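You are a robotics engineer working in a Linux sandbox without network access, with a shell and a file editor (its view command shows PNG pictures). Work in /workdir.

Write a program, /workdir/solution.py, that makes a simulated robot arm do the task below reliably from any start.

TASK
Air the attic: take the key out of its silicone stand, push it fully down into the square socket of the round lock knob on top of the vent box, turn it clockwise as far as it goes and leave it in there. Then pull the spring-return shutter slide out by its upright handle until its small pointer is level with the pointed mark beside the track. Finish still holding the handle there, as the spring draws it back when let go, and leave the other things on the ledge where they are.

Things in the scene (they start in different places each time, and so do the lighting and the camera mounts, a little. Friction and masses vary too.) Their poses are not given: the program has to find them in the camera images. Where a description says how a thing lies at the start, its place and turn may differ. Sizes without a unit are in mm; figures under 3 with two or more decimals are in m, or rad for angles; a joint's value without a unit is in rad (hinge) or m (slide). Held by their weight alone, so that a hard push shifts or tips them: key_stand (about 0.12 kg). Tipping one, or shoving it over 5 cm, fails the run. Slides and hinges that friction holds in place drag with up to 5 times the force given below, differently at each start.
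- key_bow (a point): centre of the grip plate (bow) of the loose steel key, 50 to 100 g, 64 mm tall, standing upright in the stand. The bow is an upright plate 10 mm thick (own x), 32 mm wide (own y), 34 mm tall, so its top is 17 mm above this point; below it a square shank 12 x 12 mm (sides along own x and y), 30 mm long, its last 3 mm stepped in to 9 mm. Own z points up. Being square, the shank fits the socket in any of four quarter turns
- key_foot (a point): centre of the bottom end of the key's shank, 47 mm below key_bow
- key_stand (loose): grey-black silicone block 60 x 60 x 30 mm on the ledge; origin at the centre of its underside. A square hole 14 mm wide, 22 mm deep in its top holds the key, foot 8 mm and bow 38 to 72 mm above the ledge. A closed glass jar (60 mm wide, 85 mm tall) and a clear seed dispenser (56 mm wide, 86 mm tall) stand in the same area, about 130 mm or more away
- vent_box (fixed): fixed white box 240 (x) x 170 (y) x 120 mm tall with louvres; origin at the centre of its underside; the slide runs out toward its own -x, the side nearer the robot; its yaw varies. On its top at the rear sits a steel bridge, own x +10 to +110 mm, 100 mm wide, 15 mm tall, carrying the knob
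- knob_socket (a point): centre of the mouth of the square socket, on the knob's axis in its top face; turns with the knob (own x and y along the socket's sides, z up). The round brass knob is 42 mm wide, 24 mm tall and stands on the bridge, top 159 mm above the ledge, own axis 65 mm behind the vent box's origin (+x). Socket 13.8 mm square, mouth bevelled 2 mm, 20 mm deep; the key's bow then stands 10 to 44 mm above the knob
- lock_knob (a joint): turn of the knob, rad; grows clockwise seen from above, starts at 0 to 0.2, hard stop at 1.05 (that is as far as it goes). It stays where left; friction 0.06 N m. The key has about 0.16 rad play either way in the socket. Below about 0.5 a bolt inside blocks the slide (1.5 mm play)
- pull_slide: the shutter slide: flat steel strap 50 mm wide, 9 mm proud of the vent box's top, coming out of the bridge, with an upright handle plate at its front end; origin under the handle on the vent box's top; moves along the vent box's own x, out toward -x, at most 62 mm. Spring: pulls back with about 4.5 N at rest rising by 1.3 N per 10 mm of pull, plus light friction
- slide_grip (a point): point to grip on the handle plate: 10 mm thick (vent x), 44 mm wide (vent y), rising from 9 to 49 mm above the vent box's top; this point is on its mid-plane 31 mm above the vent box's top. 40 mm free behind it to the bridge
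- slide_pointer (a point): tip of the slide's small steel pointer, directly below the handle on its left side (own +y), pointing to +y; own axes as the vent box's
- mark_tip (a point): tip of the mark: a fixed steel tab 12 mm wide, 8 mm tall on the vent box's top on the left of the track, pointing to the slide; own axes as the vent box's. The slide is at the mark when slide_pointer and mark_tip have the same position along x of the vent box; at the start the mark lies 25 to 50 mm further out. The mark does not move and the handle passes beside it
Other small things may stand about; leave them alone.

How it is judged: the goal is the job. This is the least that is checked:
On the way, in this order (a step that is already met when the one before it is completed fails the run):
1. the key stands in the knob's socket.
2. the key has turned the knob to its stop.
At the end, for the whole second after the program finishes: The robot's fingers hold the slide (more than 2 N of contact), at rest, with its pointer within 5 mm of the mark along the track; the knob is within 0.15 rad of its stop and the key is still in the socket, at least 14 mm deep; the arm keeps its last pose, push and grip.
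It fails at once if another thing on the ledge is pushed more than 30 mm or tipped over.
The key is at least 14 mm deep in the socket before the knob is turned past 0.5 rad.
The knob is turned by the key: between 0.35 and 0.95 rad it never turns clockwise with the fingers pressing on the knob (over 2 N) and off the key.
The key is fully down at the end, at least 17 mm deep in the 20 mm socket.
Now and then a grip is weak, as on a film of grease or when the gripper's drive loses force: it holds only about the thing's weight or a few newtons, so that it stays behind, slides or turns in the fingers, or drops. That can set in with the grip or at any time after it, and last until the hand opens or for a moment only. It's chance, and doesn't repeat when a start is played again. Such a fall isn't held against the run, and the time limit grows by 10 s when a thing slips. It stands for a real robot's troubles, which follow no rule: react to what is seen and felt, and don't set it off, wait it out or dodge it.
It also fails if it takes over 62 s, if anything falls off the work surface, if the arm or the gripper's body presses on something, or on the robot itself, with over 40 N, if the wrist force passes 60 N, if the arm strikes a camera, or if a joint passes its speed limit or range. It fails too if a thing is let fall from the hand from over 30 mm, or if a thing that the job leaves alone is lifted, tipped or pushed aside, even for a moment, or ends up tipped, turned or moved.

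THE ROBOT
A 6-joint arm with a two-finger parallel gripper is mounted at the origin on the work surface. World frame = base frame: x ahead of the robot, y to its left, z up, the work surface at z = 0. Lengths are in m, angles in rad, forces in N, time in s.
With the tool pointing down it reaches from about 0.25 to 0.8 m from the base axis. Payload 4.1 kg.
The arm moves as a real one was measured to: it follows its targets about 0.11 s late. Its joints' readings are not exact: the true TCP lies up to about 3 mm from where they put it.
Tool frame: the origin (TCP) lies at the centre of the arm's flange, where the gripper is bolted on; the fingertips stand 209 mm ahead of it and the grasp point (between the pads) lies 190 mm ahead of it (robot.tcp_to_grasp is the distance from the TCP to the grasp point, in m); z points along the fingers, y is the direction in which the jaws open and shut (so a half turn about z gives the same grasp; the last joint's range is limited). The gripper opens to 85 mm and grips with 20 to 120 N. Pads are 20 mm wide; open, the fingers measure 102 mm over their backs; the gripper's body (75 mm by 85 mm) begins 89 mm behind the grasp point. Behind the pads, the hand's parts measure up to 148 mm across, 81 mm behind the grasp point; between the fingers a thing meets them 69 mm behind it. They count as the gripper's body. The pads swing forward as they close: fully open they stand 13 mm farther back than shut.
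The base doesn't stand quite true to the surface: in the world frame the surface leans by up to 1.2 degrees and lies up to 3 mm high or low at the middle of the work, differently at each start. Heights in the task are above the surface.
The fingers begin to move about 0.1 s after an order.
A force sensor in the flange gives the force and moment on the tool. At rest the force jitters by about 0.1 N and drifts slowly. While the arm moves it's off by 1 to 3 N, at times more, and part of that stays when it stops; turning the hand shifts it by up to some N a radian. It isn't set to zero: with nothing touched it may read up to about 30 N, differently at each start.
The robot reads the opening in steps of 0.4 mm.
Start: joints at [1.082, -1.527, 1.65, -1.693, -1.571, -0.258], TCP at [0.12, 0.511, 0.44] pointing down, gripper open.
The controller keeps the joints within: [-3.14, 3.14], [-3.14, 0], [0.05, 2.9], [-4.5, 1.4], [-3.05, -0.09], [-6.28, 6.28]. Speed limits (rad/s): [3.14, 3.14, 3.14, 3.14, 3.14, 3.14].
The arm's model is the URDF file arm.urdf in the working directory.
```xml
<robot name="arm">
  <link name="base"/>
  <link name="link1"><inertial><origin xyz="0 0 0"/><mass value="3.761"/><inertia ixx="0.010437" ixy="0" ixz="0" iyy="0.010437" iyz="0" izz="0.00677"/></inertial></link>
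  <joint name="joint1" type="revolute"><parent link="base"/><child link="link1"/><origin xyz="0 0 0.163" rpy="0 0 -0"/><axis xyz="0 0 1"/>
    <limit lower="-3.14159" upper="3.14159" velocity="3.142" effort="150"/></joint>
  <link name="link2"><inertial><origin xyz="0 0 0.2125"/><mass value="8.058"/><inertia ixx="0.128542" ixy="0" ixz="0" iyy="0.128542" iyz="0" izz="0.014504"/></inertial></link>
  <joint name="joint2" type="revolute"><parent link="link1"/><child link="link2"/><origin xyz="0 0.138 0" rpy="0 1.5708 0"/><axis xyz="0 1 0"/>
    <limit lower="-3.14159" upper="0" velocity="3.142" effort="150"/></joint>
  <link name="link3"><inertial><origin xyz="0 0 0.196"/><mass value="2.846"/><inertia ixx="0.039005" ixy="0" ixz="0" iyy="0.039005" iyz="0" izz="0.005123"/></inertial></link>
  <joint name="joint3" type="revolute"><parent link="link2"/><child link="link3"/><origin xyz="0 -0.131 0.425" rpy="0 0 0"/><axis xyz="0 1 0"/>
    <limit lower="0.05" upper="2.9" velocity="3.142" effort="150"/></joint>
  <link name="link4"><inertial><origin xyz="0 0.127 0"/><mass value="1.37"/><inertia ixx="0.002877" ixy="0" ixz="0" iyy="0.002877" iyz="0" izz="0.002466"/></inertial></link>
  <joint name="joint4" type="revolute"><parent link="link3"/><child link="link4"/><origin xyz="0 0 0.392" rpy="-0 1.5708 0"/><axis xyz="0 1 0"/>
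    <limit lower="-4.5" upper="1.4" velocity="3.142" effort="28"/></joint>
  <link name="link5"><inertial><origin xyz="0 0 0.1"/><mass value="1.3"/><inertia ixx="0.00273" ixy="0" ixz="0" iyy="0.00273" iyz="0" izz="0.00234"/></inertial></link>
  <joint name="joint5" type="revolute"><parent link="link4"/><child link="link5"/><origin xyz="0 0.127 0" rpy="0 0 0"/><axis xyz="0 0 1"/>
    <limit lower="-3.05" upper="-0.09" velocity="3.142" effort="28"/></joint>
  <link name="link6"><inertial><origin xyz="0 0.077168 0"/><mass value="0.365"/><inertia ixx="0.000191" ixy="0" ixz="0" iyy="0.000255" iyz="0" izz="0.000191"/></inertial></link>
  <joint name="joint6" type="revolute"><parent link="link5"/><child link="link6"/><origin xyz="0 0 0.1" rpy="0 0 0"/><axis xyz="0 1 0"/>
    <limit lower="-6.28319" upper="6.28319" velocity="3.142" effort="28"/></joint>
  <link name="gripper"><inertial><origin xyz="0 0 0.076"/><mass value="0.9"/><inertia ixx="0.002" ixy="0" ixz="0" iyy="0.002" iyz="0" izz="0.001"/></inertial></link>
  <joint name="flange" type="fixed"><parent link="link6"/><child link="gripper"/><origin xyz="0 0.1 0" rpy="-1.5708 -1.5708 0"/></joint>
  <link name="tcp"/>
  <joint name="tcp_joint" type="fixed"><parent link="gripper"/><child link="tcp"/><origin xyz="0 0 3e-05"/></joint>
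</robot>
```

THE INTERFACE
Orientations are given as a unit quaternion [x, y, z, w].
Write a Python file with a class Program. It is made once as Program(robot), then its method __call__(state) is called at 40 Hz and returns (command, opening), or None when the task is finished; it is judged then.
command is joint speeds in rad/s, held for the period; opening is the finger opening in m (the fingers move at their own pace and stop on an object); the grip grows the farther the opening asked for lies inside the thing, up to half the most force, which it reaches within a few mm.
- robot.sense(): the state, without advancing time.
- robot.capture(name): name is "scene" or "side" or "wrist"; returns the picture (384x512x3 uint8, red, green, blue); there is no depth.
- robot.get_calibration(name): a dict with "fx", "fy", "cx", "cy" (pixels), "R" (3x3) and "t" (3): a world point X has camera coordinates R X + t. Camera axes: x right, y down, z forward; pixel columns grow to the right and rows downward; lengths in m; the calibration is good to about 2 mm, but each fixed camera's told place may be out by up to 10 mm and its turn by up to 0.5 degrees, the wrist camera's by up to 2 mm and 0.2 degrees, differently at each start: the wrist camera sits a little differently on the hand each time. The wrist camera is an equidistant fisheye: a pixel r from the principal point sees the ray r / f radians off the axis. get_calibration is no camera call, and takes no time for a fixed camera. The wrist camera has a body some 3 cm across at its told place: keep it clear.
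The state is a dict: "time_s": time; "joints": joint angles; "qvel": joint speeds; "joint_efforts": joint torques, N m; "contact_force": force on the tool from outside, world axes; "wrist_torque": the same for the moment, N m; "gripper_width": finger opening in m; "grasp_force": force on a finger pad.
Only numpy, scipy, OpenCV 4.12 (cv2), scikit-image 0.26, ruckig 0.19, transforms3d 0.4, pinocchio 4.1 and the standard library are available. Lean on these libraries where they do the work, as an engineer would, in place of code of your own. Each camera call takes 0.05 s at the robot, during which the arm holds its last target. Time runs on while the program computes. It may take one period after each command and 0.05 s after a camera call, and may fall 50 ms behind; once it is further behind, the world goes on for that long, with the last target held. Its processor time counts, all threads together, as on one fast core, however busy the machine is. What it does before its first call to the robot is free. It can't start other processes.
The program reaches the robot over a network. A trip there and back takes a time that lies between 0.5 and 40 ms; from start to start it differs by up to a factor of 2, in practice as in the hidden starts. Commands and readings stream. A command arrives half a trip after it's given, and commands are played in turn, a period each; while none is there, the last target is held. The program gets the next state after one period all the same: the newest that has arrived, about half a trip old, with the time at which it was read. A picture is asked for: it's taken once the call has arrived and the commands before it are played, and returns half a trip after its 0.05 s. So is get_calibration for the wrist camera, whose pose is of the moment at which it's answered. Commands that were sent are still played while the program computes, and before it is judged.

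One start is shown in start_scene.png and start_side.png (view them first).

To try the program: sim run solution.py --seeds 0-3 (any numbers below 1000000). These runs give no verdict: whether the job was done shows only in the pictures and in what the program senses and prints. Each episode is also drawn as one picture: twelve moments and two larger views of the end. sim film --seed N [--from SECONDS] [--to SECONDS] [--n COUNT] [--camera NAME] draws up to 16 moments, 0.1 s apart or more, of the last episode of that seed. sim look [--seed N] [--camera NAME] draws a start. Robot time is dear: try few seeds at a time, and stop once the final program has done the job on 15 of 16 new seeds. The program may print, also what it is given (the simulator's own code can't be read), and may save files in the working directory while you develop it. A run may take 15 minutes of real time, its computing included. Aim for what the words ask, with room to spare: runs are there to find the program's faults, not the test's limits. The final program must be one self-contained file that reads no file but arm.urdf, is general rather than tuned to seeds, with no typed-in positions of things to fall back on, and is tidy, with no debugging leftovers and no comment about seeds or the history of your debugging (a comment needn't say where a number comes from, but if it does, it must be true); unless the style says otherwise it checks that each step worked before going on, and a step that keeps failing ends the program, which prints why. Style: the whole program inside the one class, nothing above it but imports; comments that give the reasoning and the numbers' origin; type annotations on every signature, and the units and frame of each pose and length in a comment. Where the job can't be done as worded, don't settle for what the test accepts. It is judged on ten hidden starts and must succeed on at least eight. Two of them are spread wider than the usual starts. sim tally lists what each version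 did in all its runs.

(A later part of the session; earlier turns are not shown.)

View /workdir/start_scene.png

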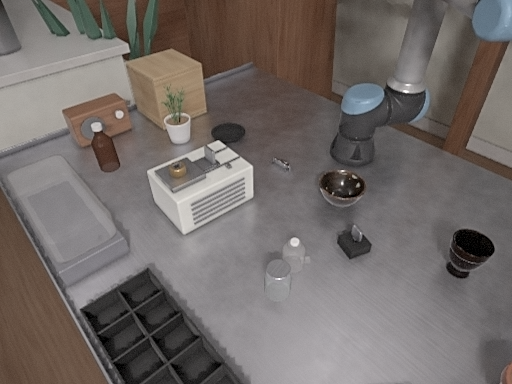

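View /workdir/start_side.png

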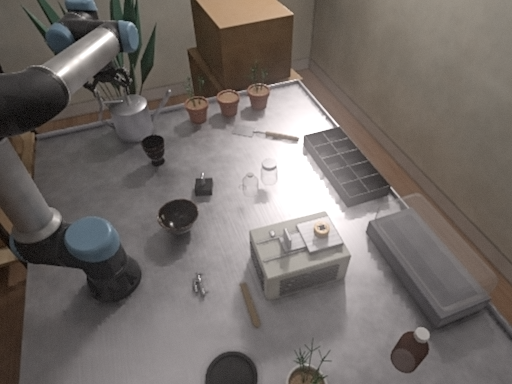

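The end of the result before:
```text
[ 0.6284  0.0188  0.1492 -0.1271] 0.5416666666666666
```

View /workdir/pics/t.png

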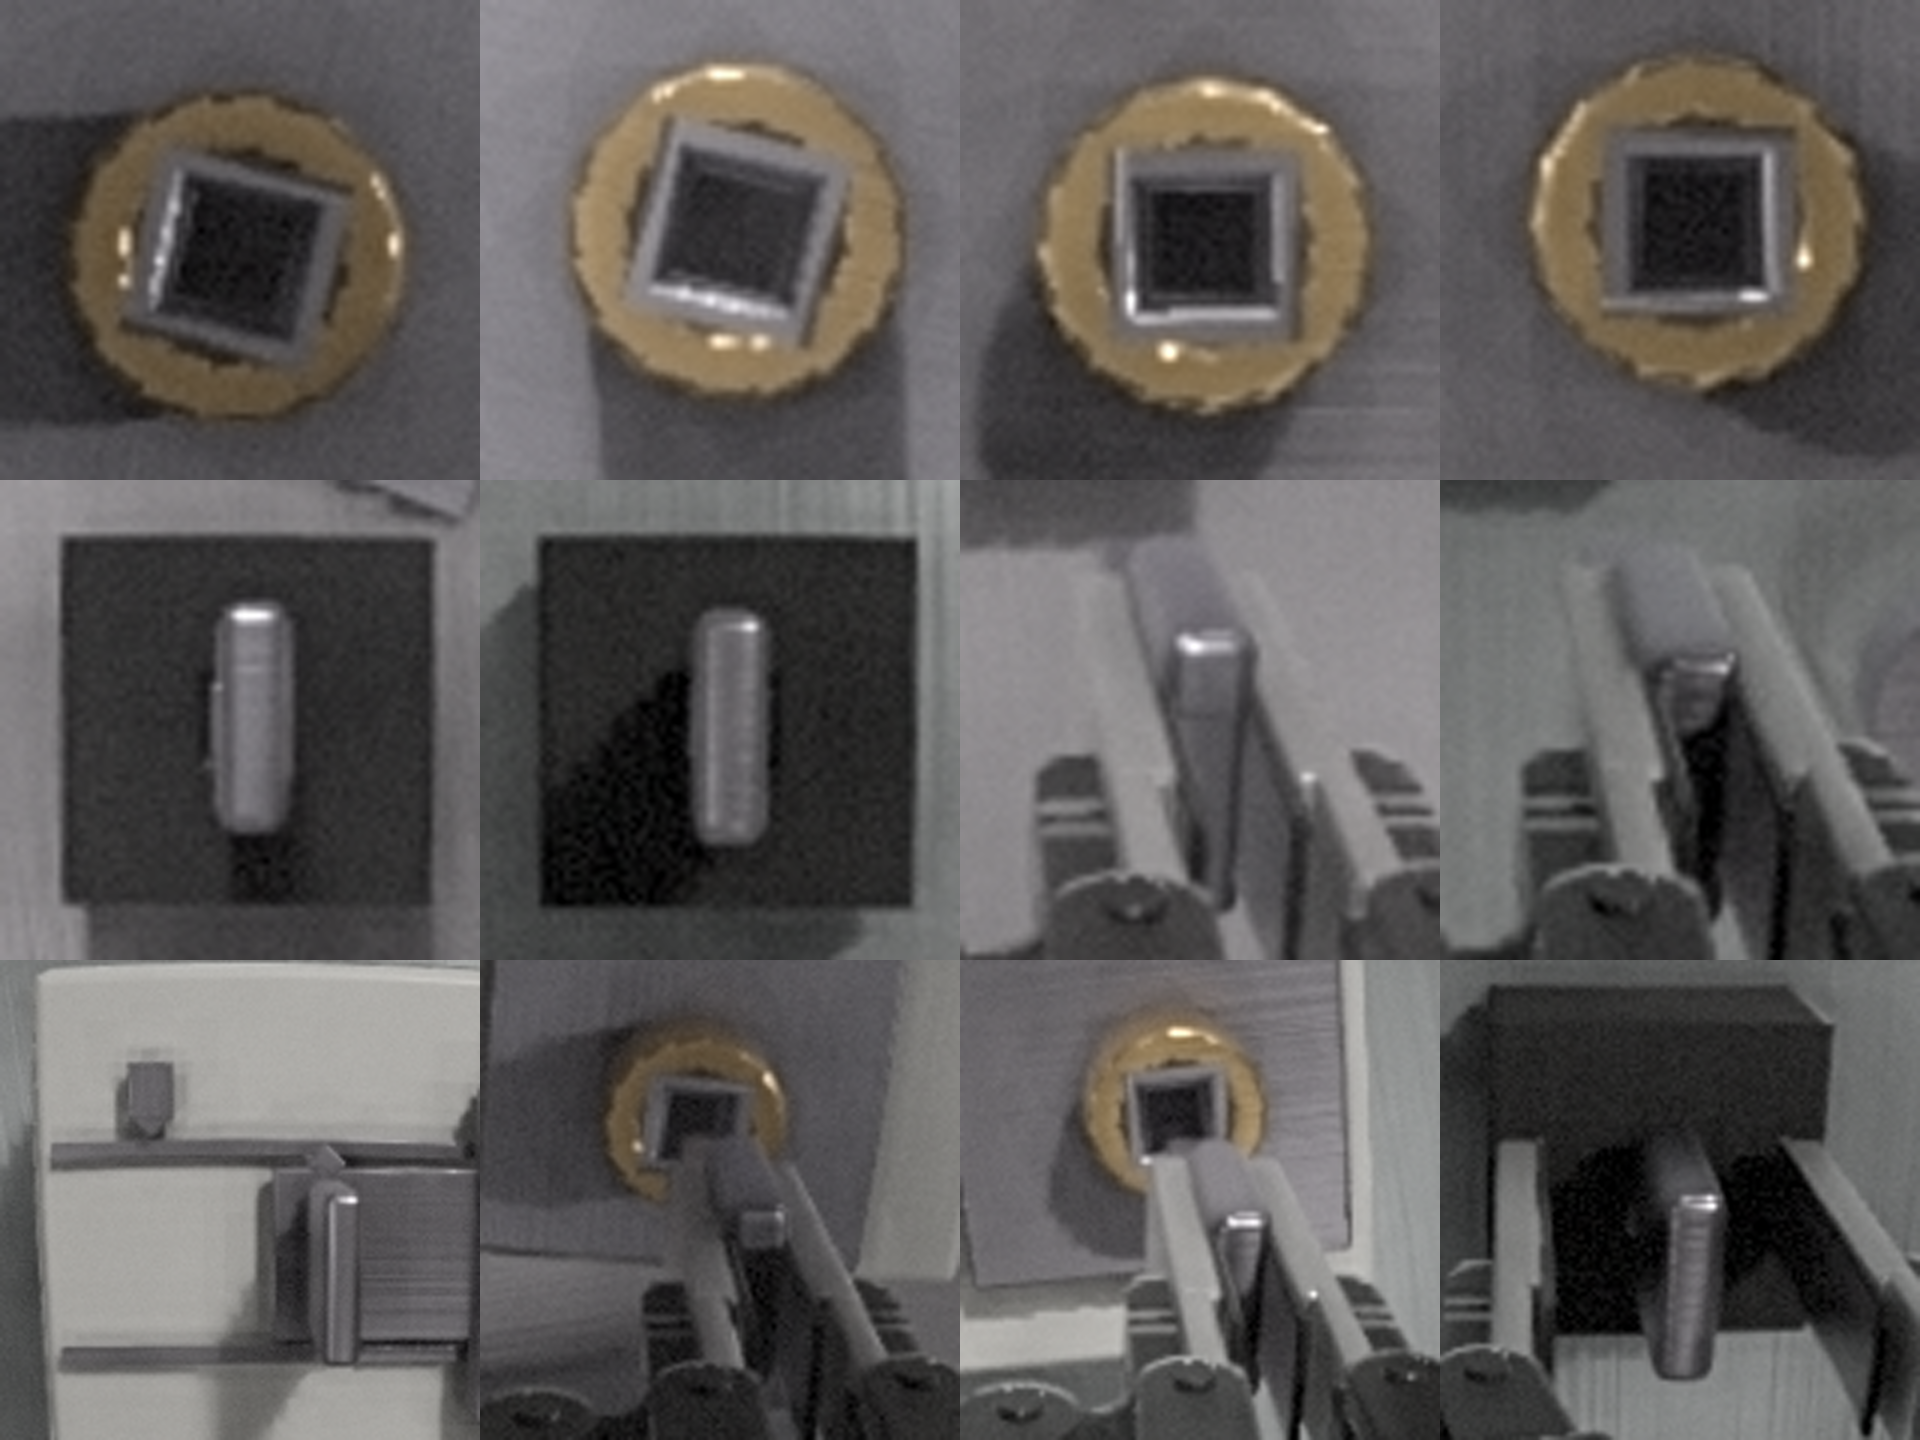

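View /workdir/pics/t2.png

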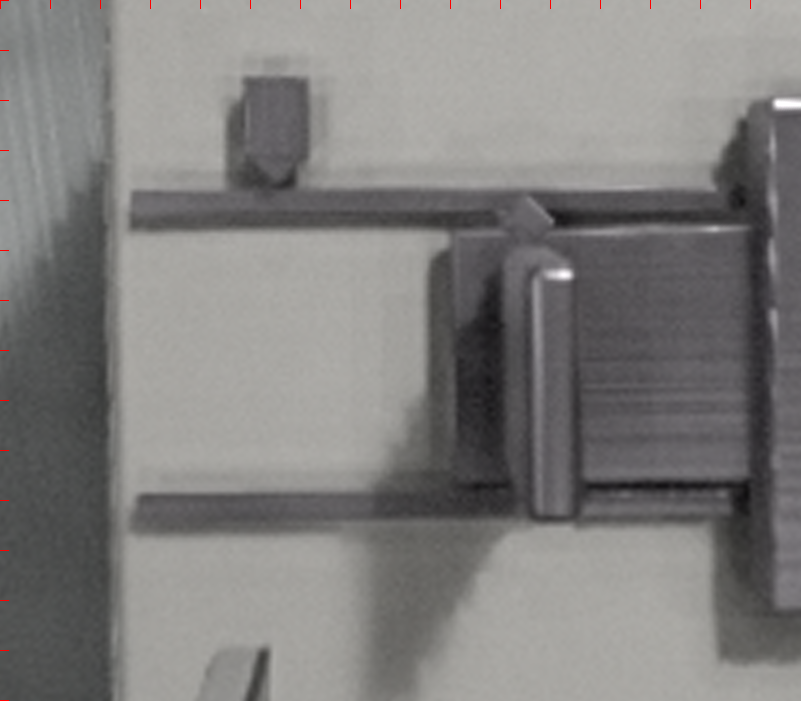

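```bash
cd /workdir; cat > solution.py <<'E'
from __future__ import annotations

from typing import Any, Callable, Generator, Sequence

import cv2
import numpy as np
import pinocchio as pin
import ruckig
from scipy.optimize import least_squares


class Program:
    """Key into the lock, turn it, pull the shutter slide to its mark and hold it.

    Conventions (m, rad, N, s throughout):
    - "hand" is [x, y, z, yaw, tilt]: the grasp point in the world frame, the heading of the
      tool's x axis (the camera's side) and a tilt about the jaw axis, 0 for straight down.
    - "pose" of a thing is [x, y, z, yaw] in the world frame. The box's pose has its origin in
      the socket's mouth and the vent box's axes; the stand's is the centre of its top face.
    - "view" is a picture with its calibration; "edges" is (channel, points, outward normals,
      polarity) in a thing's own frame, polarity +1 for higher outside and 0 for either way.
    """

    class Failure(Exception):
        """A step that keeps failing; its text is printed and the program ends."""

    Steps = Generator[np.ndarray, None, Any]  # yields joint speeds, one per period
    View = dict[str, Any]
    Edges = tuple[str, np.ndarray, np.ndarray, int]

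    DT = 0.025

    def __init__(self, robot: Any) -> None:
        self.robot = robot
        self.model = pin.buildModelFromUrdf("arm.urdf")
        self.data = self.model.createData()
        self.tcp = self.model.getFrameId("tcp")
        self.mount = np.zeros(2)

    # ------------------------------------------------------------------ pictures

    @staticmethod
    def _turn(yaw: float) -> np.ndarray:
        return pin.rpy.rpyToMatrix(0.0, 0.0, float(yaw))

    def _place(self, pose: np.ndarray, points: np.ndarray) -> np.ndarray:
        return np.asarray(points) @ self._turn(pose[3]).T + pose[:3]

    def _view(self, image: np.ndarray, calibration: dict[str, Any], tool: np.ndarray | None) -> View:
        rgb = cv2.GaussianBlur(image.astype(np.float32), (0, 0), 0.7)
        red, green, blue = cv2.split(rgb)
        total = red + green + blue
        return {**calibration, "tool": tool, "light": np.log(total / 3 + 15), "colour": np.log(rgb + 15),
                "brass": (np.minimum(red, green) - blue) / (total + 40)}

    def _project(self, view: View, points: np.ndarray, mount: np.ndarray | None = None) -> np.ndarray:
        if view["tool"] is None:
            local = points @ view["R"].T + view["t"]
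            scale = 1 / np.maximum(local[..., 2], 1e-3)
        else:
            shift = view["tool"][:, :2] @ (self.mount if mount is None else mount)
            local = (points - shift) @ view["R"].T + view["t"]
            radius = np.hypot(local[..., 0], local[..., 1]) + 1e-12
            scale = np.arctan2(radius, local[..., 2]) / radius
        return local[..., :2] * scale[..., None] * [view["fx"], view["fy"]] + [view["cx"], view["cy"]]

    @staticmethod
    def _read(image: np.ndarray, pixels: np.ndarray) -> np.ndarray:
        grid = pixels.reshape(len(pixels), -1, 2).astype(np.float32)
        values = cv2.remap(image, grid, None, cv2.INTER_LINEAR, borderMode=cv2.BORDER_REPLICATE)
        return values.reshape(pixels.shape[:-1] + image.shape[2:])

    @staticmethod
    def _outline(centre: Sequence[float], half: Sequence[float], count: int, trim: float = 0.8,
                 sides: Sequence[int] = (0, 1, 2, 3)) -> tuple[np.ndarray, np.ndarray]:
        normals = np.repeat(np.array([[1.0, 0, 0], [0, 1, 0], [-1, 0, 0], [0, -1, 0]])[list(sides)], count, 0)
        along = np.cross(normals, [0, 0, 1]) * np.tile(np.linspace(-trim, trim, count), len(sides))[:, None]
        return centre + (normals + along) * [*half, 0], normals

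    def _contrast(self, view: View, edges: Edges, poses: np.ndarray, gap: float) -> np.ndarray:
        """Step across each edge point, for each of many poses: poses x points."""
        channel, points, normals, polarity = edges
        cos, sin = np.cos(poses[:, 3:4]), np.sin(poses[:, 3:4])
        sides = []
        for x, y, z in ((points + gap * normals).T, (points - gap * normals).T):
            world = np.stack([cos * x - sin * y, sin * x + cos * y, z + 0 * cos], -1) + poses[:, None, :3]
            sides.append(self._read(view[channel], self._project(view, world)))
        return self._strength(sides[0] - sides[1], channel, polarity)

    @staticmethod
    def _strength(step: np.ndarray, channel: str, polarity: int) -> np.ndarray:
        if channel == "colour":
            mean = step.mean(-1)
            return np.abs(mean) + np.linalg.norm(step - mean[..., None], axis=-1)
        return polarity * step if polarity else np.abs(step)

    def _search(self, views: Sequence[View], model: Sequence[Edges], poses: np.ndarray, gap: float,
                full: float) -> tuple[np.ndarray, np.ndarray]:
        scores = np.mean([np.tanh(self._contrast(view, edges, poses, gap) / full).mean(1)
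                          for view in views for edges in model], 0)
        return poses[scores.argmax()], scores

    def _fit(self, sights: Sequence[tuple[View, Edges]], pose: np.ndarray, reaches: Sequence[float],
             free: Sequence[int] = (0, 1, 2, 3)) -> tuple[np.ndarray, np.ndarray, float]:
        guess, free = np.r_[pose, self.mount], list(free)
        for reach in reaches:
            found = [(view, *self._match(view, edges, guess, reach)) for view, edges in sights]

            def misses(values: np.ndarray) -> np.ndarray:
                trial = guess.copy()
                trial[free] = values
                return np.concatenate(
                    [((self._project(view, self._place(trial, points), trial[4:]) - pixels) * across).sum(1)
                     for view, points, pixels, across in found] + [10 * (values - guess[free])])

            scale = np.array([1, 1, 1, 20, 1, 1])[free] * 1e-3
            result = least_squares(misses, guess[free], loss="cauchy", f_scale=0.7, x_scale=scale, max_nfev=10)
            guess[free] = result.x
        support = np.sum(np.abs(result.fun[:-len(free)]) < 1.2) / sum(len(edges[1]) for _, edges in sights)
        self.found = found
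        return guess[:4], guess[4:], float(support)

    def _match(self, view: View, edges: Edges, guess: np.ndarray,
               reach: float) -> tuple[np.ndarray, np.ndarray, np.ndarray]:
        channel, points, normals, polarity = edges
        offsets = np.linspace(-1, 1, 25)
        line = self._project(view, self._place(guess, points[:, None] + normals[:, None] * reach * offsets[:, None]),
                             guess[4:])
        along = self._project(view, self._place(guess, points + 1e-3 * np.cross(normals, [0, 0, 1])),
                              guess[4:]) - line[:, 12]
        across = along[:, ::-1] * [1, -1] / np.linalg.norm(along, axis=1, keepdims=True)
        across *= np.sign(((line[:, -1] - line[:, 0]) * across).sum(1))[:, None]
        step = self._read(view[channel], line + across[:, None]) - self._read(view[channel], line - across[:, None])
        step = self._strength(step, channel, polarity)
        best = np.arange(len(points)), (step * (1 - 0.5 * offsets ** 2)).argmax(1)
        weight = np.clip(step - 0.6 * step[best][:, None], 1e-9, None)
        weight *= np.linalg.norm(line - line[best][:, None], axis=-1) < 1.5
        pixels = (line * weight[..., None]).sum(1) / weight.sum(1, keepdims=True)
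        seen = (step[best] > 0.025) & np.all((pixels > 2) & (pixels < [509, 222]), 1)
        return points[seen], pixels[seen], across[seen]

    def _blobs(self, views: Sequence[View], channel: str, sign: int, centre: Sequence[float], half: float,
               inner: float, outer: float, slack: float) -> tuple[np.ndarray, np.ndarray]:
        cell = max(half / 130, 0.002)
        axis = np.arange(-half, half, cell)
        grid = np.stack([*np.meshgrid(axis, axis, indexing="ij"), np.zeros((len(axis),) * 2)], -1) + centre
        disc = cv2.getStructuringElement(cv2.MORPH_ELLIPSE, (2 * int(inner / cell) + 1,) * 2).astype(np.float32)
        around = np.rint(outer / cell * np.exp(1j * np.arange(12) * np.pi / 6))
        maps = []
        for view in views:
            plane = sign * self._read(view[channel], self._project(view, grid))
            smooth = cv2.GaussianBlur(plane, (0, 0), 1.5)
            ring = np.sort([np.roll(smooth, (int(c.real), int(c.imag)), (0, 1)) for c in around], 0)[-3]
            score = cv2.filter2D(plane, -1, disc / disc.sum()) - ring
            score = cv2.dilate(score, np.ones((2 * round(slack / cell) + 1,) * 2))
            maps.append(cv2.GaussianBlur(score, (0, 0), 1.5))
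        return grid, np.min(maps, 0) + 0.3 * np.mean(maps, 0)
E
cat > dev/t2.py <<'E'
import sys; sys.path.insert(0,'.')
from solution import *
import pickle,time,glob
np.set_printoptions(precision=4,suppress=True,linewidth=160)
s=Program(None)
def load(f): return [s._view(h['im'],h['c'],h['T'][:3,:3] if h['name']=='wrist' else None)|{'im':h['im']} for h in pickle.load(open(f,'rb'))[0]]
BOX=[('colour',*s._outline((-.065,0,-.041),(.12,.085),16),0),('colour',*s._outline((-.005,0,-.024),(.05,.05),10),0),
     ('colour',*s._outline((-.148,0,-.036),(.03,.032),8,sides=(1,3)),0)]
a=np.arange(32)*np.pi/16; N=np.c_[np.cos(a),np.sin(a),0*a]
RIM=('brass',N*.021-[0,0,.002],N,-1)
FRAME=('brass',*s._outline((0,0,0),(.0115,.0115),9),1)
HOLE=('light',*s._outline((0,0,-.001),(.008,.008),7,.65),1)
def peaks(g,sc):
    sc=sc.copy(); r=np.hypot(g[...,0],g[...,1]); sc[(r<.25)|(r>.82)]=-9; out=[]
    for _ in range(2):
        i=np.unravel_index(sc.argmax(),sc.shape); out.append(np.r_[g[i][:2],sc[i]]); sc[np.linalg.norm(g-g[i],axis=-1)<.07]=-9
    return out
for f in sorted(glob.glob('data/p[12]_*')):
    V=load(f); print(f)
    g,a=s._blobs(V[:2],'light',-1,(.35,0,.02),.65,.026,.065,.012); _,b=s._blobs(V[:2],'light',-1,(.35,0,.09),.65,.026,.065,.012)
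    print(peaks(g,a),peaks(g,a-.7*np.maximum(b,0)))
    k=peaks(*s._blobs(V[:2],'brass',1,(.35,0,.148),.65,.016,.045,.012))[0]
    h=V[4] if 'p1' in f else V[2]
    g,a=s._blobs([h],'brass',1,(*k[:2],.155),.08,.02,.04,0); k=g.reshape(-1,3)[a.argmax()]
    t=time.time()
    poses=np.array([[*k[:2],k[2],y] for y in np.arange(-np.pi,np.pi,.02)])
    p,sc=s._search([h],BOX,poses,.004,.1); far=np.abs(poses[:,3]-p[3])>.2; print(p,sc.max(),sc[far].max(),time.time()-t)
    p,_,q=s._fit([(h,e) for e in BOX+[RIM]],p,[.007,.004,.003]); print(p,q,time.time()-t)
    if 'p2' in f:
        for h in V[2:6]:
            pp,_,q=s._fit([(h,RIM)],p,[.005,.003],(0,1))
            poses=np.array([[*pp[:3],p[3]+y] for y in np.arange(-.785,.785,.03)]); pp,sc=s._search([h],[FRAME,HOLE],poses,.0015,.1)
            print('  ',pp,q,*s._fit([(h,FRAME)],pp,[.002,.002],(0,1,3))[::2],*s._fit([(h,HOLE)],pp,[.002,.002],(0,1,3))[::2])
        print(s._fit([(h,FRAME) for h in V[2:6]]+[(h,RIM) for h in V[4:6]],pp,[.005,.003,.002],range(6)))
        print(s._fit([(h,FRAME) for h in V[2:6]],pp,[.005,.003,.002],range(6)))
        print(s._fit([(h,HOLE) for h in V[2:6]],pp,[.005,.003,.002],range(6)))
E
python3 dev/t2.py
```

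```text
data/p1_001.pkl
[array([0.385 , 0.27  , 1.2359]), array([0.22  , 0.48  , 0.8687])] [array([0.385 , 0.27  , 1.2359]), array([ 0.67  , -0.46  ,  0.4142])]
[ 0.658  -0.175   0.155  -0.2216] 0.7899408 0.6674204 0.007282733917236328
[ 0.663  -0.179   0.1597 -0.2276] 0.5723684210526315 0.02458667755126953
data/p1_002.pkl
[array([0.43  , 0.17  , 1.1903]), array([0.225 , 0.47  , 0.8378])] [array([0.43  , 0.17  , 1.1903]), array([0.195, 0.16 , 0.456])]
[ 0.649  -0.201   0.155   0.1584] 0.7654278 0.679931 0.007113456726074219
[ 0.6545 -0.2038  0.1594  0.0893] 0.39473684210526316 0.02460646629333496
data/p1_003.pkl
[array([0.335 , 0.28  , 1.0199]), array([0.205 , 0.47  , 0.8964])] [array([0.335 , 0.28  , 1.0199]), array([0.235 , 0.455 , 0.4367])]
[ 0.575  -0.087   0.155  -0.2816] 0.86922884 0.60477954 0.0073394775390625
[ 0.5766 -0.0861  0.1531 -0.271 ] 0.7236842105263158 0.02623605728149414
data/p1_004.pkl
[array([0.505 , 0.325 , 0.9123]), array([0.215 , 0.465 , 0.6987])] [array([0.505 , 0.325 , 0.9123]), array([ 0.66  , -0.465 ,  0.4068])]
[ 0.557  -0.138   0.155   0.3184] 0.9477382 0.61473125 0.007598876953125
[ 0.5592 -0.1383  0.1535  0.2888] 0.6776315789473685 0.02417469024658203
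data/p2_4117.pkl
[array([0.535 , 0.315 , 1.3383]), array([0.215 , 0.465 , 0.9655])] [array([0.54  , 0.32  , 1.3212]), array([0.165, 0.45 , 0.394])]
[ 0.625   0.019   0.155  -0.1016] 0.8942087 0.73606396 0.007189750671386719
[ 0.628   0.0196  0.1497 -0.126 ] 0.8486842105263158 0.021606922149658203
   [ 0.6286  0.0194  0.1497 -0.161 ] 0.71875 [ 0.6279  0.0187  0.1497 -0.1405] 1.0 [ 0.6283  0.0194  0.1497 -0.1014] 0.8214285714285714
   [ 0.6313  0.0178  0.1497 -0.131 ] 0.5 [ 0.6302  0.0184  0.1497 -0.1196] 1.0 [ 0.6309  0.0185  0.1497 -0.075 ] 0.9285714285714286
   [ 0.6273  0.0167  0.1497 -0.131 ] 0.71875 [ 0.6279  0.0177  0.1497 -0.1338] 1.0 [ 0.6276  0.0164  0.1497 -0.1203] 0.7142857142857143
   [ 0.6279  0.0154  0.1497 -0.131 ] 0.8125 [ 0.6284  0.0163  0.1497 -0.1401] 1.0 [ 0.6283  0.0164  0.1497 -0.1077] 0.8928571428571429
(array([ 0.6272,  0.0169,  0.1539, -0.1328]), array([-0.0013, -0.0005]), 0.9134615384615384)
(array([ 0.6272,  0.017 ,  0.1535, -0.1337]), array([-0.0014, -0.0006]), 0.9513888888888888)
(array([ 0.6272,  0.0172,  0.1545, -0.0837]), array([-0.0012, -0.0005]), 0.8125)
data/p2_9208.pkl
[array([0.535 , 0.44  , 0.6788]), array([0.2   , 0.46  , 0.3652])] [array([0.535 , 0.44  , 0.6788]), array([ 0.65  , -0.435 ,  0.2543])]
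[ 0.629  -0.172   0.155  -0.2416] 0.8831331 0.5913109 0.007335186004638672
[ 0.6301 -0.1715  0.151  -0.2298] 0.743421052631579 0.025595664978027344
   [ 0.6308 -0.1732  0.151  -0.2948] 0.9375 [ 0.6309 -0.1724  0.151  -0.3   ] 0.9444444444444444 [ 0.6314 -0.1717  0.151  -0.2623] 1.0
   [ 0.6306 -0.169   0.151  -0.2948] 0.65625 [ 0.6305 -0.1694  0.151  -0.2953] 1.0 [ 0.6307 -0.1686  0.151  -0.277 ] 1.0
   [ 0.6311 -0.1748  0.151  -0.2648] 0.875 [ 0.6311 -0.1735  0.151  -0.2942] 0.8611111111111112 [ 0.6314 -0.1734  0.151  -0.2535] 1.0
   [ 0.6306 -0.1741  0.151  -0.2648] 0.84375 [ 0.6307 -0.1729  0.151  -0.2938] 0.8611111111111112 [ 0.6311 -0.1728  0.151  -0.2538] 0.75
(array([ 0.6309, -0.1735,  0.1584, -0.2913]), array([-0.0002,  0.0005]), 0.875)
(array([ 0.6309, -0.1733,  0.1582, -0.2874]), array([-0.0002,  0.0006]), 0.8472222222222222)
(array([ 0.6309, -0.1728,  0.1583, -0.2487]), array([-0.0003,  0.0005]), 0.8482142857142857)
```

```bash
cd /workdir; python3 - <<'E'
src=open('solution.py').read()
head,rest=src.split("    DT = 0.025\n"); vis=rest[rest.index("    # ------------------------------------------------------------------ pictures"):]
open('dev/part_vis.txt','w').write(vis)
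mid='''    DT = 0.025
    LAG = 0.25
    CLEAR = 0.25
    AJAR = 0.036
    RAISE = 0.004
    STOP = 1.05
    PLAY = 0.16
    HANDLE = -0.100

    def __init__(self, robot: Any) -> None:
        self.robot = robot
        self.model = pin.buildModelFromUrdf("arm.urdf")
        self.data = self.model.createData()
        self.tcp = self.model.getFrameId("tcp")
        ring = np.arange(32) * np.pi / 16
        ring = np.c_[np.cos(ring), np.sin(ring), 0 * ring]
        self.box_edges = [("colour", *self._outline((-0.065, 0, -0.041), (0.120, 0.085), 16), 0),
                          ("colour", *self._outline((-0.005, 0, -0.024), (0.050, 0.050), 10), 0),
                          ("colour", *self._outline((-0.148, 0, -0.036), (0.030, 0.032), 8, sides=(1, 3)), 0)]
        self.rim_edges = ("brass", ring * 0.021 - [0, 0, 0.002], ring, -1)
        self.frame_edges = ("brass", *self._outline((0, 0, 0), (0.0115, 0.0115), 9), 1)
        self.stand_edges = ("light", *self._outline((0, 0, 0), (0.030, 0.030), 12), 1)
        self.bow_edges = [("light", *self._outline((0, 0, 0.014), (0.005, 0.016), 10, 0.7, (0, 2)), -1),
                          ("light", *self._outline((0, 0, 0.014), (0.005, 0.016), 4, 0.4, (1, 3)), -1)]
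        self.mount = np.zeros(2)
        self.state = robot.sense()
        self.joints = np.array(self.state["joints"])
        tool = self._tool(self.joints)
        self.hand = np.r_[self._grasp_point(), np.arctan2(tool[1, 0], tool[0, 0]), 0.0]
        wrist = robot.get_calibration("wrist")
        self.eye = tool[:3, :3].T @ (-wrist["R"].T @ wrist["t"] - tool[:3, 3])
        self.opening = 0.085
        self.zero = np.zeros(6)
        self.steps = self._job()

    def __call__(self, state: dict[str, Any]) -> tuple[np.ndarray, float] | None:
        self.state = state
        try:
            return next(self.steps), self.opening
        except StopIteration:
            return None
        except self.Failure as failure:
            print(f"Gave up at {state['time_s']:.1f} s: {failure}")
            return None

    def _note(self, *a):
        pass

    # ------------------------------------------------------------------ the job

    def _job(self) -> Steps:
        fixed = [self._capture(name) for name in ("scene", "side")]
        yield from self._survey_box(fixed)
        yield from self._survey_stand(fixed)
        yield from self._take_key()
        yield from self._insert_key()
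        yield from self._turn_key()
        yield from self._pull_slide()

    def _candidates(self, grid: np.ndarray, score: np.ndarray) -> list[np.ndarray]:
        radius = np.hypot(grid[..., 0], grid[..., 1])
        score = np.where((radius > 0.25) & (radius < 0.82), score, -np.inf)
        spots = []
        for _ in range(3):
            spots.append(grid.reshape(-1, 3)[score.argmax()])
            score[np.linalg.norm(grid - spots[-1], axis=-1) < 0.07] = -np.inf
        return spots

    @staticmethod
    def _turned(point: np.ndarray, yaws: np.ndarray) -> np.ndarray:
        return np.c_[np.tile(point[:3], (len(yaws), 1)), yaws]

    def _survey_box(self, fixed: Sequence[View]) -> Steps:
        for spot in self._candidates(*self._blobs(fixed, "brass", 1, (0.35, 0, 0.148), 0.65, 0.016, 0.045, 0.012)):
            outward = np.arctan2(spot[1], spot[0])
            high = yield from self._look(self._place(np.r_[spot, outward], [-0.05, 0, 0]), 0.33, outward + np.pi / 2)
            grid, score = self._blobs([high], "brass", 1, (*spot[:2], 0.155), 0.08, 0.020, 0.040, 0)
            spot = grid.reshape(-1, 3)[score.argmax()]
            box, _ = self._search([high], self.box_edges, self._turned(spot, outward + np.arange(-1.6, 1.6, 0.02)),
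                                  0.004, 0.1)
            model = self.box_edges + [self.rim_edges]
            box, _, support = self._fit([(high, edges) for edges in model], box, (0.007, 0.004, 0.003))
            self._note("box", box, support, score.max())
            if score.max() < 0.04 or support < 0.3:
                continue
            side = box[3] + np.pi / 2
            track = yield from self._look(self._place(box, [-0.137, 0.030, 0]), 0.205, side)
            across = yield from self._look(box, 0.205, side - np.pi / 2)
            along = yield from self._look(box, 0.205, side)
            socket, _, _ = self._fit([(along, self.rim_edges)], box, (0.006, 0.003), (0, 1))
            socket, _ = self._search([along], [self.frame_edges],
                                     self._turned(socket, box[3] - np.arange(-0.1, 0.4, 0.03)), 0.0015, 0.1)
            views = (high, track, across, along)
            sights = [(view, self.frame_edges) for view in views] + [(view, self.rim_edges) for view in views[2:]]
            socket, mount, support = self._fit(sights, socket, (0.006, 0.003, 0.002), range(6))
            self._note("socket", socket, mount, support)
            if support < 0.6 or np.abs(mount).max() > 0.005:
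                continue
            self.mount = mount
            box, _, support = self._fit([(view, edges) for view in views for edges in self.box_edges], box, (0.005, 0.003))
            self._note("box", box, support)
            self.socket, self.box = socket, np.r_[socket[:3], box[3]]
            self.mark = self._find_mark([track, high])
            return
        raise self.Failure("the vent box's knob was not found")

    def _find_mark(self, views: Sequence[View]) -> float:
        model = [("light", *self._outline((0, 0.047, -0.031), (0.006, 0.008), 7, 0.8, (side,)), 0) for side in range(3)]
        xs = self.HANDLE - np.arange(0.015, 0.062, 0.0005)
        poses = np.c_[self._place(self.box, np.outer(xs, [1, 0, 0])), np.full(len(xs), self.box[3])]
        _, scores = self._search(views, model, poses, 0.001, 0.25)
        best = scores > 0.9 * scores.max()
        self._note("mark", self.HANDLE - xs[best].mean(), np.ptp(xs[best]), scores.max())
        return float(xs[best].mean())

    def _survey_stand(self, fixed: Sequence[View]) -> Steps:
        grid, low = self._blobs(fixed, "light", -1, (0.35, 0, 0.02), 0.65, 0.026, 0.065, 0.012)
        _, tall = self._blobs(fixed, "light", -1, (0.35, 0, 0.09), 0.65, 0.026, 0.065, 0.012)
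        for spot in self._candidates(grid, low - 0.7 * np.maximum(tall, 0)):
            high = yield from self._look(spot, self.CLEAR, self.hand[3])
            grid, score = self._blobs([high], "light", -1, (*spot[:2], 0.03), 0.09, 0.026, 0.055, 0)
            spot = grid.reshape(-1, 3)[score.argmax()]
            stand, _ = self._search([high], [self.stand_edges], self._turned(spot, np.arange(0, np.pi / 2, 0.04)),
                                    0.004, 0.5)
            stand, _, support = self._fit([(high, self.stand_edges)], stand, (0.008, 0.004, 0.003))
            self._note("stand", stand, support)
            if support > 0.7 and abs(stand[2] - 0.03) < 0.018:
                self.stand = stand
                self.bow, _ = self._search([high], self.bow_edges, self._turned(stand + [0, 0, 0.025, 0], np.arange(0, np.pi, 0.04)), 0.002, 0.5)
                return
        raise self.Failure("the key's stand was not found")

    def _nearest(self, yaw: float, period: float, near: float) -> float:
        return float(yaw + period * np.round((near - yaw) / period))

    def _take_key(self) -> Steps:
        yaw = self._nearest(self.bow[3] + np.pi / 2, np.pi, self.box[3] + np.pi / 2)
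        view = yield from self._look(self.stand, 0.15, yaw)
        self.opening = self.AJAR
        self.stand, _, support = self._fit([(view, self.stand_edges)], self.stand, (0.005, 0.003))
        bow, _, seen = self._fit([(view, edges) for edges in self.bow_edges], np.r_[self.stand[:2], self.stand[2] + 0.025, self.bow[3]],
                                 (0.004, 0.002), (0, 1, 3))
        self._note("bow", self.stand, support, bow, seen)
        yaw = self._nearest(bow[3] + np.pi / 2, np.pi, yaw)
        yield from self._move([*bow[:2], bow[2] + 0.065, yaw, 0])
        yield from self._move([*bow[:2], bow[2] + self.RAISE, yaw, 0], 0.15)
        yield from self._wait(0.1)
        yield from self._grip()
        yield from self._move(self.hand + [0, 0, 0.03, 0, 0], 0.08)
        yield from self._move([*bow[:2], self.CLEAR, yaw, 0])

    def _grip(self) -> Steps:
        self.opening = 0.0
        yield from self._wait(0.7)
        self._note("grip", self.state["gripper_width"], self.state["grasp_force"])

    def _insert_key(self) -> Steps:
        yaw = self._nearest(self.socket[3], np.pi / 2, self.box[3] + np.pi / 2)
        seat = self.socket[2] + 0.027 + self.RAISE
        yield from self._move([*self.socket[:2], self.CLEAR, yaw, 0])
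        yield from self._move([*self.socket[:2], seat + 0.027, yaw, 0])
        yield from self._tare()
        self._note("insert")
        for _ in range(200):
            push = self._wrench()[2]
            if push > 10 or self.hand[2] < seat - 0.007:
                break
            speed = (0.02 if self.hand[2] > seat + 0.005 else 0.008) * (1 - max(push, 0) / 14)
            yield from self._glide(np.r_[self._give()[:2], -speed, 0, 0])
        self._note("seat", self.hand[2] - seat, self._grasp_point()[2] - seat, self._wrench())
        for _ in range(12):
            yield from self._glide(np.r_[self._give(), 0, 0])

    def _turn_key(self) -> Steps:
        start = self.hand[3]
        need = self.STOP - (self.box[3] - self.socket[3]) + self.PLAY
        self._note("turn")
        for _ in range(400):
            done = start - self.hand[3]
            if self._wrench()[5] > 0.8 or done > need + 0.25:
                break
            yield from self._glide(np.r_[self._give(), -0.8 if done < need - 0.15 else -0.2, 0])
        self._note("turned", done - need, self._wrench())
        yield from self._wait(0.2)
        yield from self._move(self.hand + [0, 0, 0, done - need + self.PLAY, 0])
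        self.opening = self.AJAR
        yield from self._wait(0.5)
        self._note("released")
        yield from self._move([*self.hand[:2], self.CLEAR, self.hand[3], 0])
        view = yield from self._look(self.box, self.CLEAR, self.hand[3])
        self._note("knob", self._fit([(view, self.frame_edges)], self.box - [0, 0, 0, self.STOP], (0.003, 0.002), (0, 1, 3)), self.box[3] - self.STOP)

    def _pull_slide(self) -> Steps:
        yaw = self.box[3] + np.pi / 2
        grip = self._place(self.box, [self.HANDLE, 0, -0.005])
        yield from self._move([*grip[:2], self.CLEAR, yaw, 0])
        yield from self._move([*grip, yaw, 0], 0.2)
        yield from self._tare()
        self._note("handle")
        yield from self._grip()
        out = -self._turn(self.box[3])[:, 0]
        goal = self._place(self.box, [self.mark, 0, 0])
        while (left := (goal - self.hand[:3]) @ out) > 1e-4:
            give = self._give()
            yield from self._glide(np.r_[give - out * (give @ out) + out * min(0.04, 8 * left), 0, 0])
        yield from self._wait(0.4)
        self._capture("wrist")
        self._note("pulled", self._wrench(), self.state["gripper_width"])

    # ------------------------------------------------------------------ motion and force

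    def _tool(self, joints: np.ndarray) -> np.ndarray:
        pin.framesForwardKinematics(self.model, self.data, np.asarray(joints))
        return self.data.oMf[self.tcp].homogeneous

    def _grasp_point(self) -> np.ndarray:
        return (self._tool(self.state["joints"]) @ [0, 0, self.robot.tcp_to_grasp, 1])[:3]

    def _solve(self, hand: np.ndarray) -> np.ndarray:
        turn = pin.rpy.rpyToMatrix(np.pi, float(hand[4]), float(hand[3]))
        flange = hand[:3] - turn[:, 2] * self.robot.tcp_to_grasp
        joints = self.joints.copy()
        for _ in range(10):
            tool = self._tool(joints)
            error = np.r_[flange - tool[:3, 3], pin.log3(turn @ tool[:3, :3].T)]
            if np.abs(error).max() < 1e-6:
                return joints
            jacobian = pin.computeFrameJacobian(self.model, self.data, joints, self.tcp, pin.LOCAL_WORLD_ALIGNED)
            joints += np.linalg.solve(jacobian, error)
        raise self.Failure("a pose is out of the arm's reach")

    def _step(self, hand: np.ndarray) -> Steps:
        joints = self._solve(hand)
        speeds = (joints - self.joints) / self.DT
        self.hand, self.joints = hand, joints
        yield speeds

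    def _glide(self, velocity: np.ndarray) -> Steps:
        yield from self._step(self.hand + velocity * self.DT)

    def _move(self, goal: Sequence[float], speed: float = 0.6) -> Steps:
        plan, path = ruckig.InputParameter(5), ruckig.Trajectory(5)
        plan.current_position, plan.target_position = list(self.hand), list(goal)
        plan.max_velocity = [speed] * 3 + [2.0, 1.0]
        plan.max_acceleration = [1.8] * 3 + [8.0, 4.0]
        plan.max_jerk = [15.0] * 3 + [60.0, 30.0]
        plan.synchronization = ruckig.Synchronization.Phase
        ruckig.Ruckig(5).calculate(plan, path)
        time = 0.0
        while time < path.duration:
            ahead = np.array(path.at_time(min(time + self.DT, path.duration))[0])
            fastest = np.abs(self._solve(ahead) - self.joints).max() / self.DT
            time = min(time + self.DT / max(1.0, fastest / 2.4), path.duration)
            yield from self._step(np.array(path.at_time(time)[0]))

    def _wait(self, seconds: float) -> Steps:
        for _ in range(round(seconds / self.DT)):
            yield np.zeros(6)

    def _tare(self) -> Steps:
        yield from self._wait(self.LAG)
        readings = []
        for _ in range(4):
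            readings.append(np.r_[self.state["contact_force"], self.state["wrist_torque"]])
            yield from self._wait(self.DT)
        self.zero = np.mean(readings, 0)

    def _wrench(self) -> np.ndarray:
        return np.r_[self.state["contact_force"], self.state["wrist_torque"]] - self.zero

    def _give(self) -> np.ndarray:
        force = self._wrench()[:3]
        return 0.0003 * (force - np.clip(force, -3, 3))

    def _look(self, point: np.ndarray, height: float, yaw: float) -> Steps:
        offset = self._turn(yaw) @ (self.eye * [1, -1, 0])
        yield from self._move([*(point[:2] - offset[:2]), height, yaw, 0])
        yield from self._wait(self.LAG)
        return self._capture("wrist")

    def _capture(self, name: str) -> View:
        image = self.robot.capture(name)
        tool = self._tool(self.joints)[:3, :3] if name == "wrist" else None
        return self._view(image, self.robot.get_calibration(name), tool)

'''
open('solution.py','w').write(head+mid+vis)
E
cat > dev/wrap.txt <<'E'

import pickle
np.set_printoptions(precision=4,suppress=True,linewidth=200)
class Program(Core):
    def __init__(s,robot):
        s.shots=[];s.log=[];s.notes=[]; super().__init__(robot)
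    def _note(s,*a):
        a=[round(float(x),4) if isinstance(x,(float,np.floating)) else x for x in a]
        print('%.2f'%s.state['time_s'],*a); s.notes.append((s.state['time_s'],a))
    def _view(s,image,c,tool):
        T=s._tool(s.joints)
        s.shots.append(dict(name='fixed' if tool is None else 'wrist',im=image,c=c,T=T,t=s.state['time_s'],mount=s.mount.copy())); return super()._view(image,c,tool)
    def save(s):
        fn='data/r_%04d.pkl'%(int(abs(s.shots[0]['c']['t'][0])*1e7)%10000)
        pickle.dump((s.shots,s.log,s.notes,{k:getattr(s,k,None) for k in ('box','socket','stand','mark','mount')}),open(fn,'wb')); return fn
    def __call__(s,st):
        s.state=st
        s.log.append(np.r_[st['time_s'],s.hand,s._grasp_point(),s._wrench(),st['gripper_width'],st['grasp_force'],s.opening,st['joints'][5]-s.joints[5]])
        r=super().__call__(st)
        if r is None: print(s.save())
        elif len(s.log)%80==0: s.save()
        return r
E
cat > dev/go.sh <<'E'
cd /workdir; sed 's/^class Program:/class Core:/' solution.py > dev/run.py; cat dev/wrap.txt >> dev/run.py; sim run dev/run.py --seeds $1
E
bash dev/go.sh 4-6
```

```text
seed 4: ran (13.26 s, 0.17 s of it while the program computed)
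  peaks (forces smoothed over 0.04 s; joint_speed as a share of its limit): {'wrist_N': 2.63, 'joint_speed': 0.76}
  printed:
    2.15 box [ 0.6301 -0.1714  0.1519 -0.2316] 0.7171 0.0491
    6.13 socket [ 0.6308 -0.1731  0.1566 -0.2929] [-0.0002  0.0003] 0.8942
    6.13 box [ 0.6298 -0.1719  0.1534 -0.2357] 0.5542
    6.13 mark 0.0353 0.0035 0.4069
    8.03 stand [0.5465 0.456  0.0393 1.1651] 0.4792
    10.28 stand [ 0.6572 -0.4432 -0.0678  0.8394] 0.2917
    Gave up at 11.9 s: a pose is out of the arm's reach
    data/r_9208.pkl
seed 5: ran (11.04 s, 0.09 s of it while the program computed)
  peaks (forces smoothed over 0.04 s; joint_speed as a share of its limit): {'wrist_N': 2.95, 'joint_speed': 0.68}
  printed:
    1.79 box [ 0.6281  0.0198  0.1496 -0.1244] 0.8092 0.0519
    5.76 socket [ 0.6272  0.0168  0.1537 -0.1354] [-0.0013 -0.0004] 0.9087
    5.76 box [ 0.6275  0.0182  0.1502 -0.1242] 0.6833
    5.76 mark 0.0488 0.0015 0.5842
    7.14 stand [0.5304 0.3121 0.0427 0.71  ] 0.5208
    8.56 stand [0.2022 0.4671 0.0777 0.2677] 0.5
    9.68 stand [0.3545 0.6301 0.0719 0.3587] 0.3333
    Gave up at 9.7 s: the key's stand was not found
    data/r_4117.pkl
seed 6: ran (27.24 s, 0.22 s of it while the program computed)
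  peaks (forces smoothed over 0.04 s; joint_speed as a share of its limit): {'wrist_N': 10.45, 'joint_speed': 0.66}
  printed:
    1.98 box [ 0.5775 -0.0692  0.1559 -0.0544] 0.7237 0.0464
    6.00 socket [ 0.5787 -0.07    0.1582 -0.1486] [ 0.0004 -0.0003] 0.8846
    6.00 box [ 0.5779 -0.0688  0.1534 -0.0613] 0.6292
    6.00 mark 0.0228 0.007 0.3444
    7.38 stand [0.434  0.2233 0.0284 0.3474] 1.0
    8.32 bow [0.4347 0.2234 0.0292 0.3479] 1.0 [0.4352 0.223  0.0542 0.3413] 0.8929
    10.33 grip 0.0069 61.3021
    13.33 insert
    15.71 seat -0.004 -0.003 [-1.6988  1.0644 10.8877  0.024   0.5231  0.0186]
    16.01 turn
    19.21 turned 0.2522 [ 0.4618 -3.3825  3.034   0.0227  0.954   0.0913]
    20.53 released
    21.81 knob (array([ 0.5778, -0.0695,  0.1582, -1.1211]), array([ 0.0004, -0.0003]), 0.6666666666666666) -1.1113
    23.88 handle
    24.57 grip 0.0073 62.7625
    25.88 pulled [ 8.8624  2.3115  2.6865  0.5751 -1.5458  0.022 ] 0.0073
    data/r_6349.pkl
seed 4 drawn, picture: /workdir/pics/film_11_4.png
seed 5 drawn, picture: /workdir/pics/film_11_5.png
seed 6 drawn, picture: /workdir/pics/film_11_6.png
3 run
```

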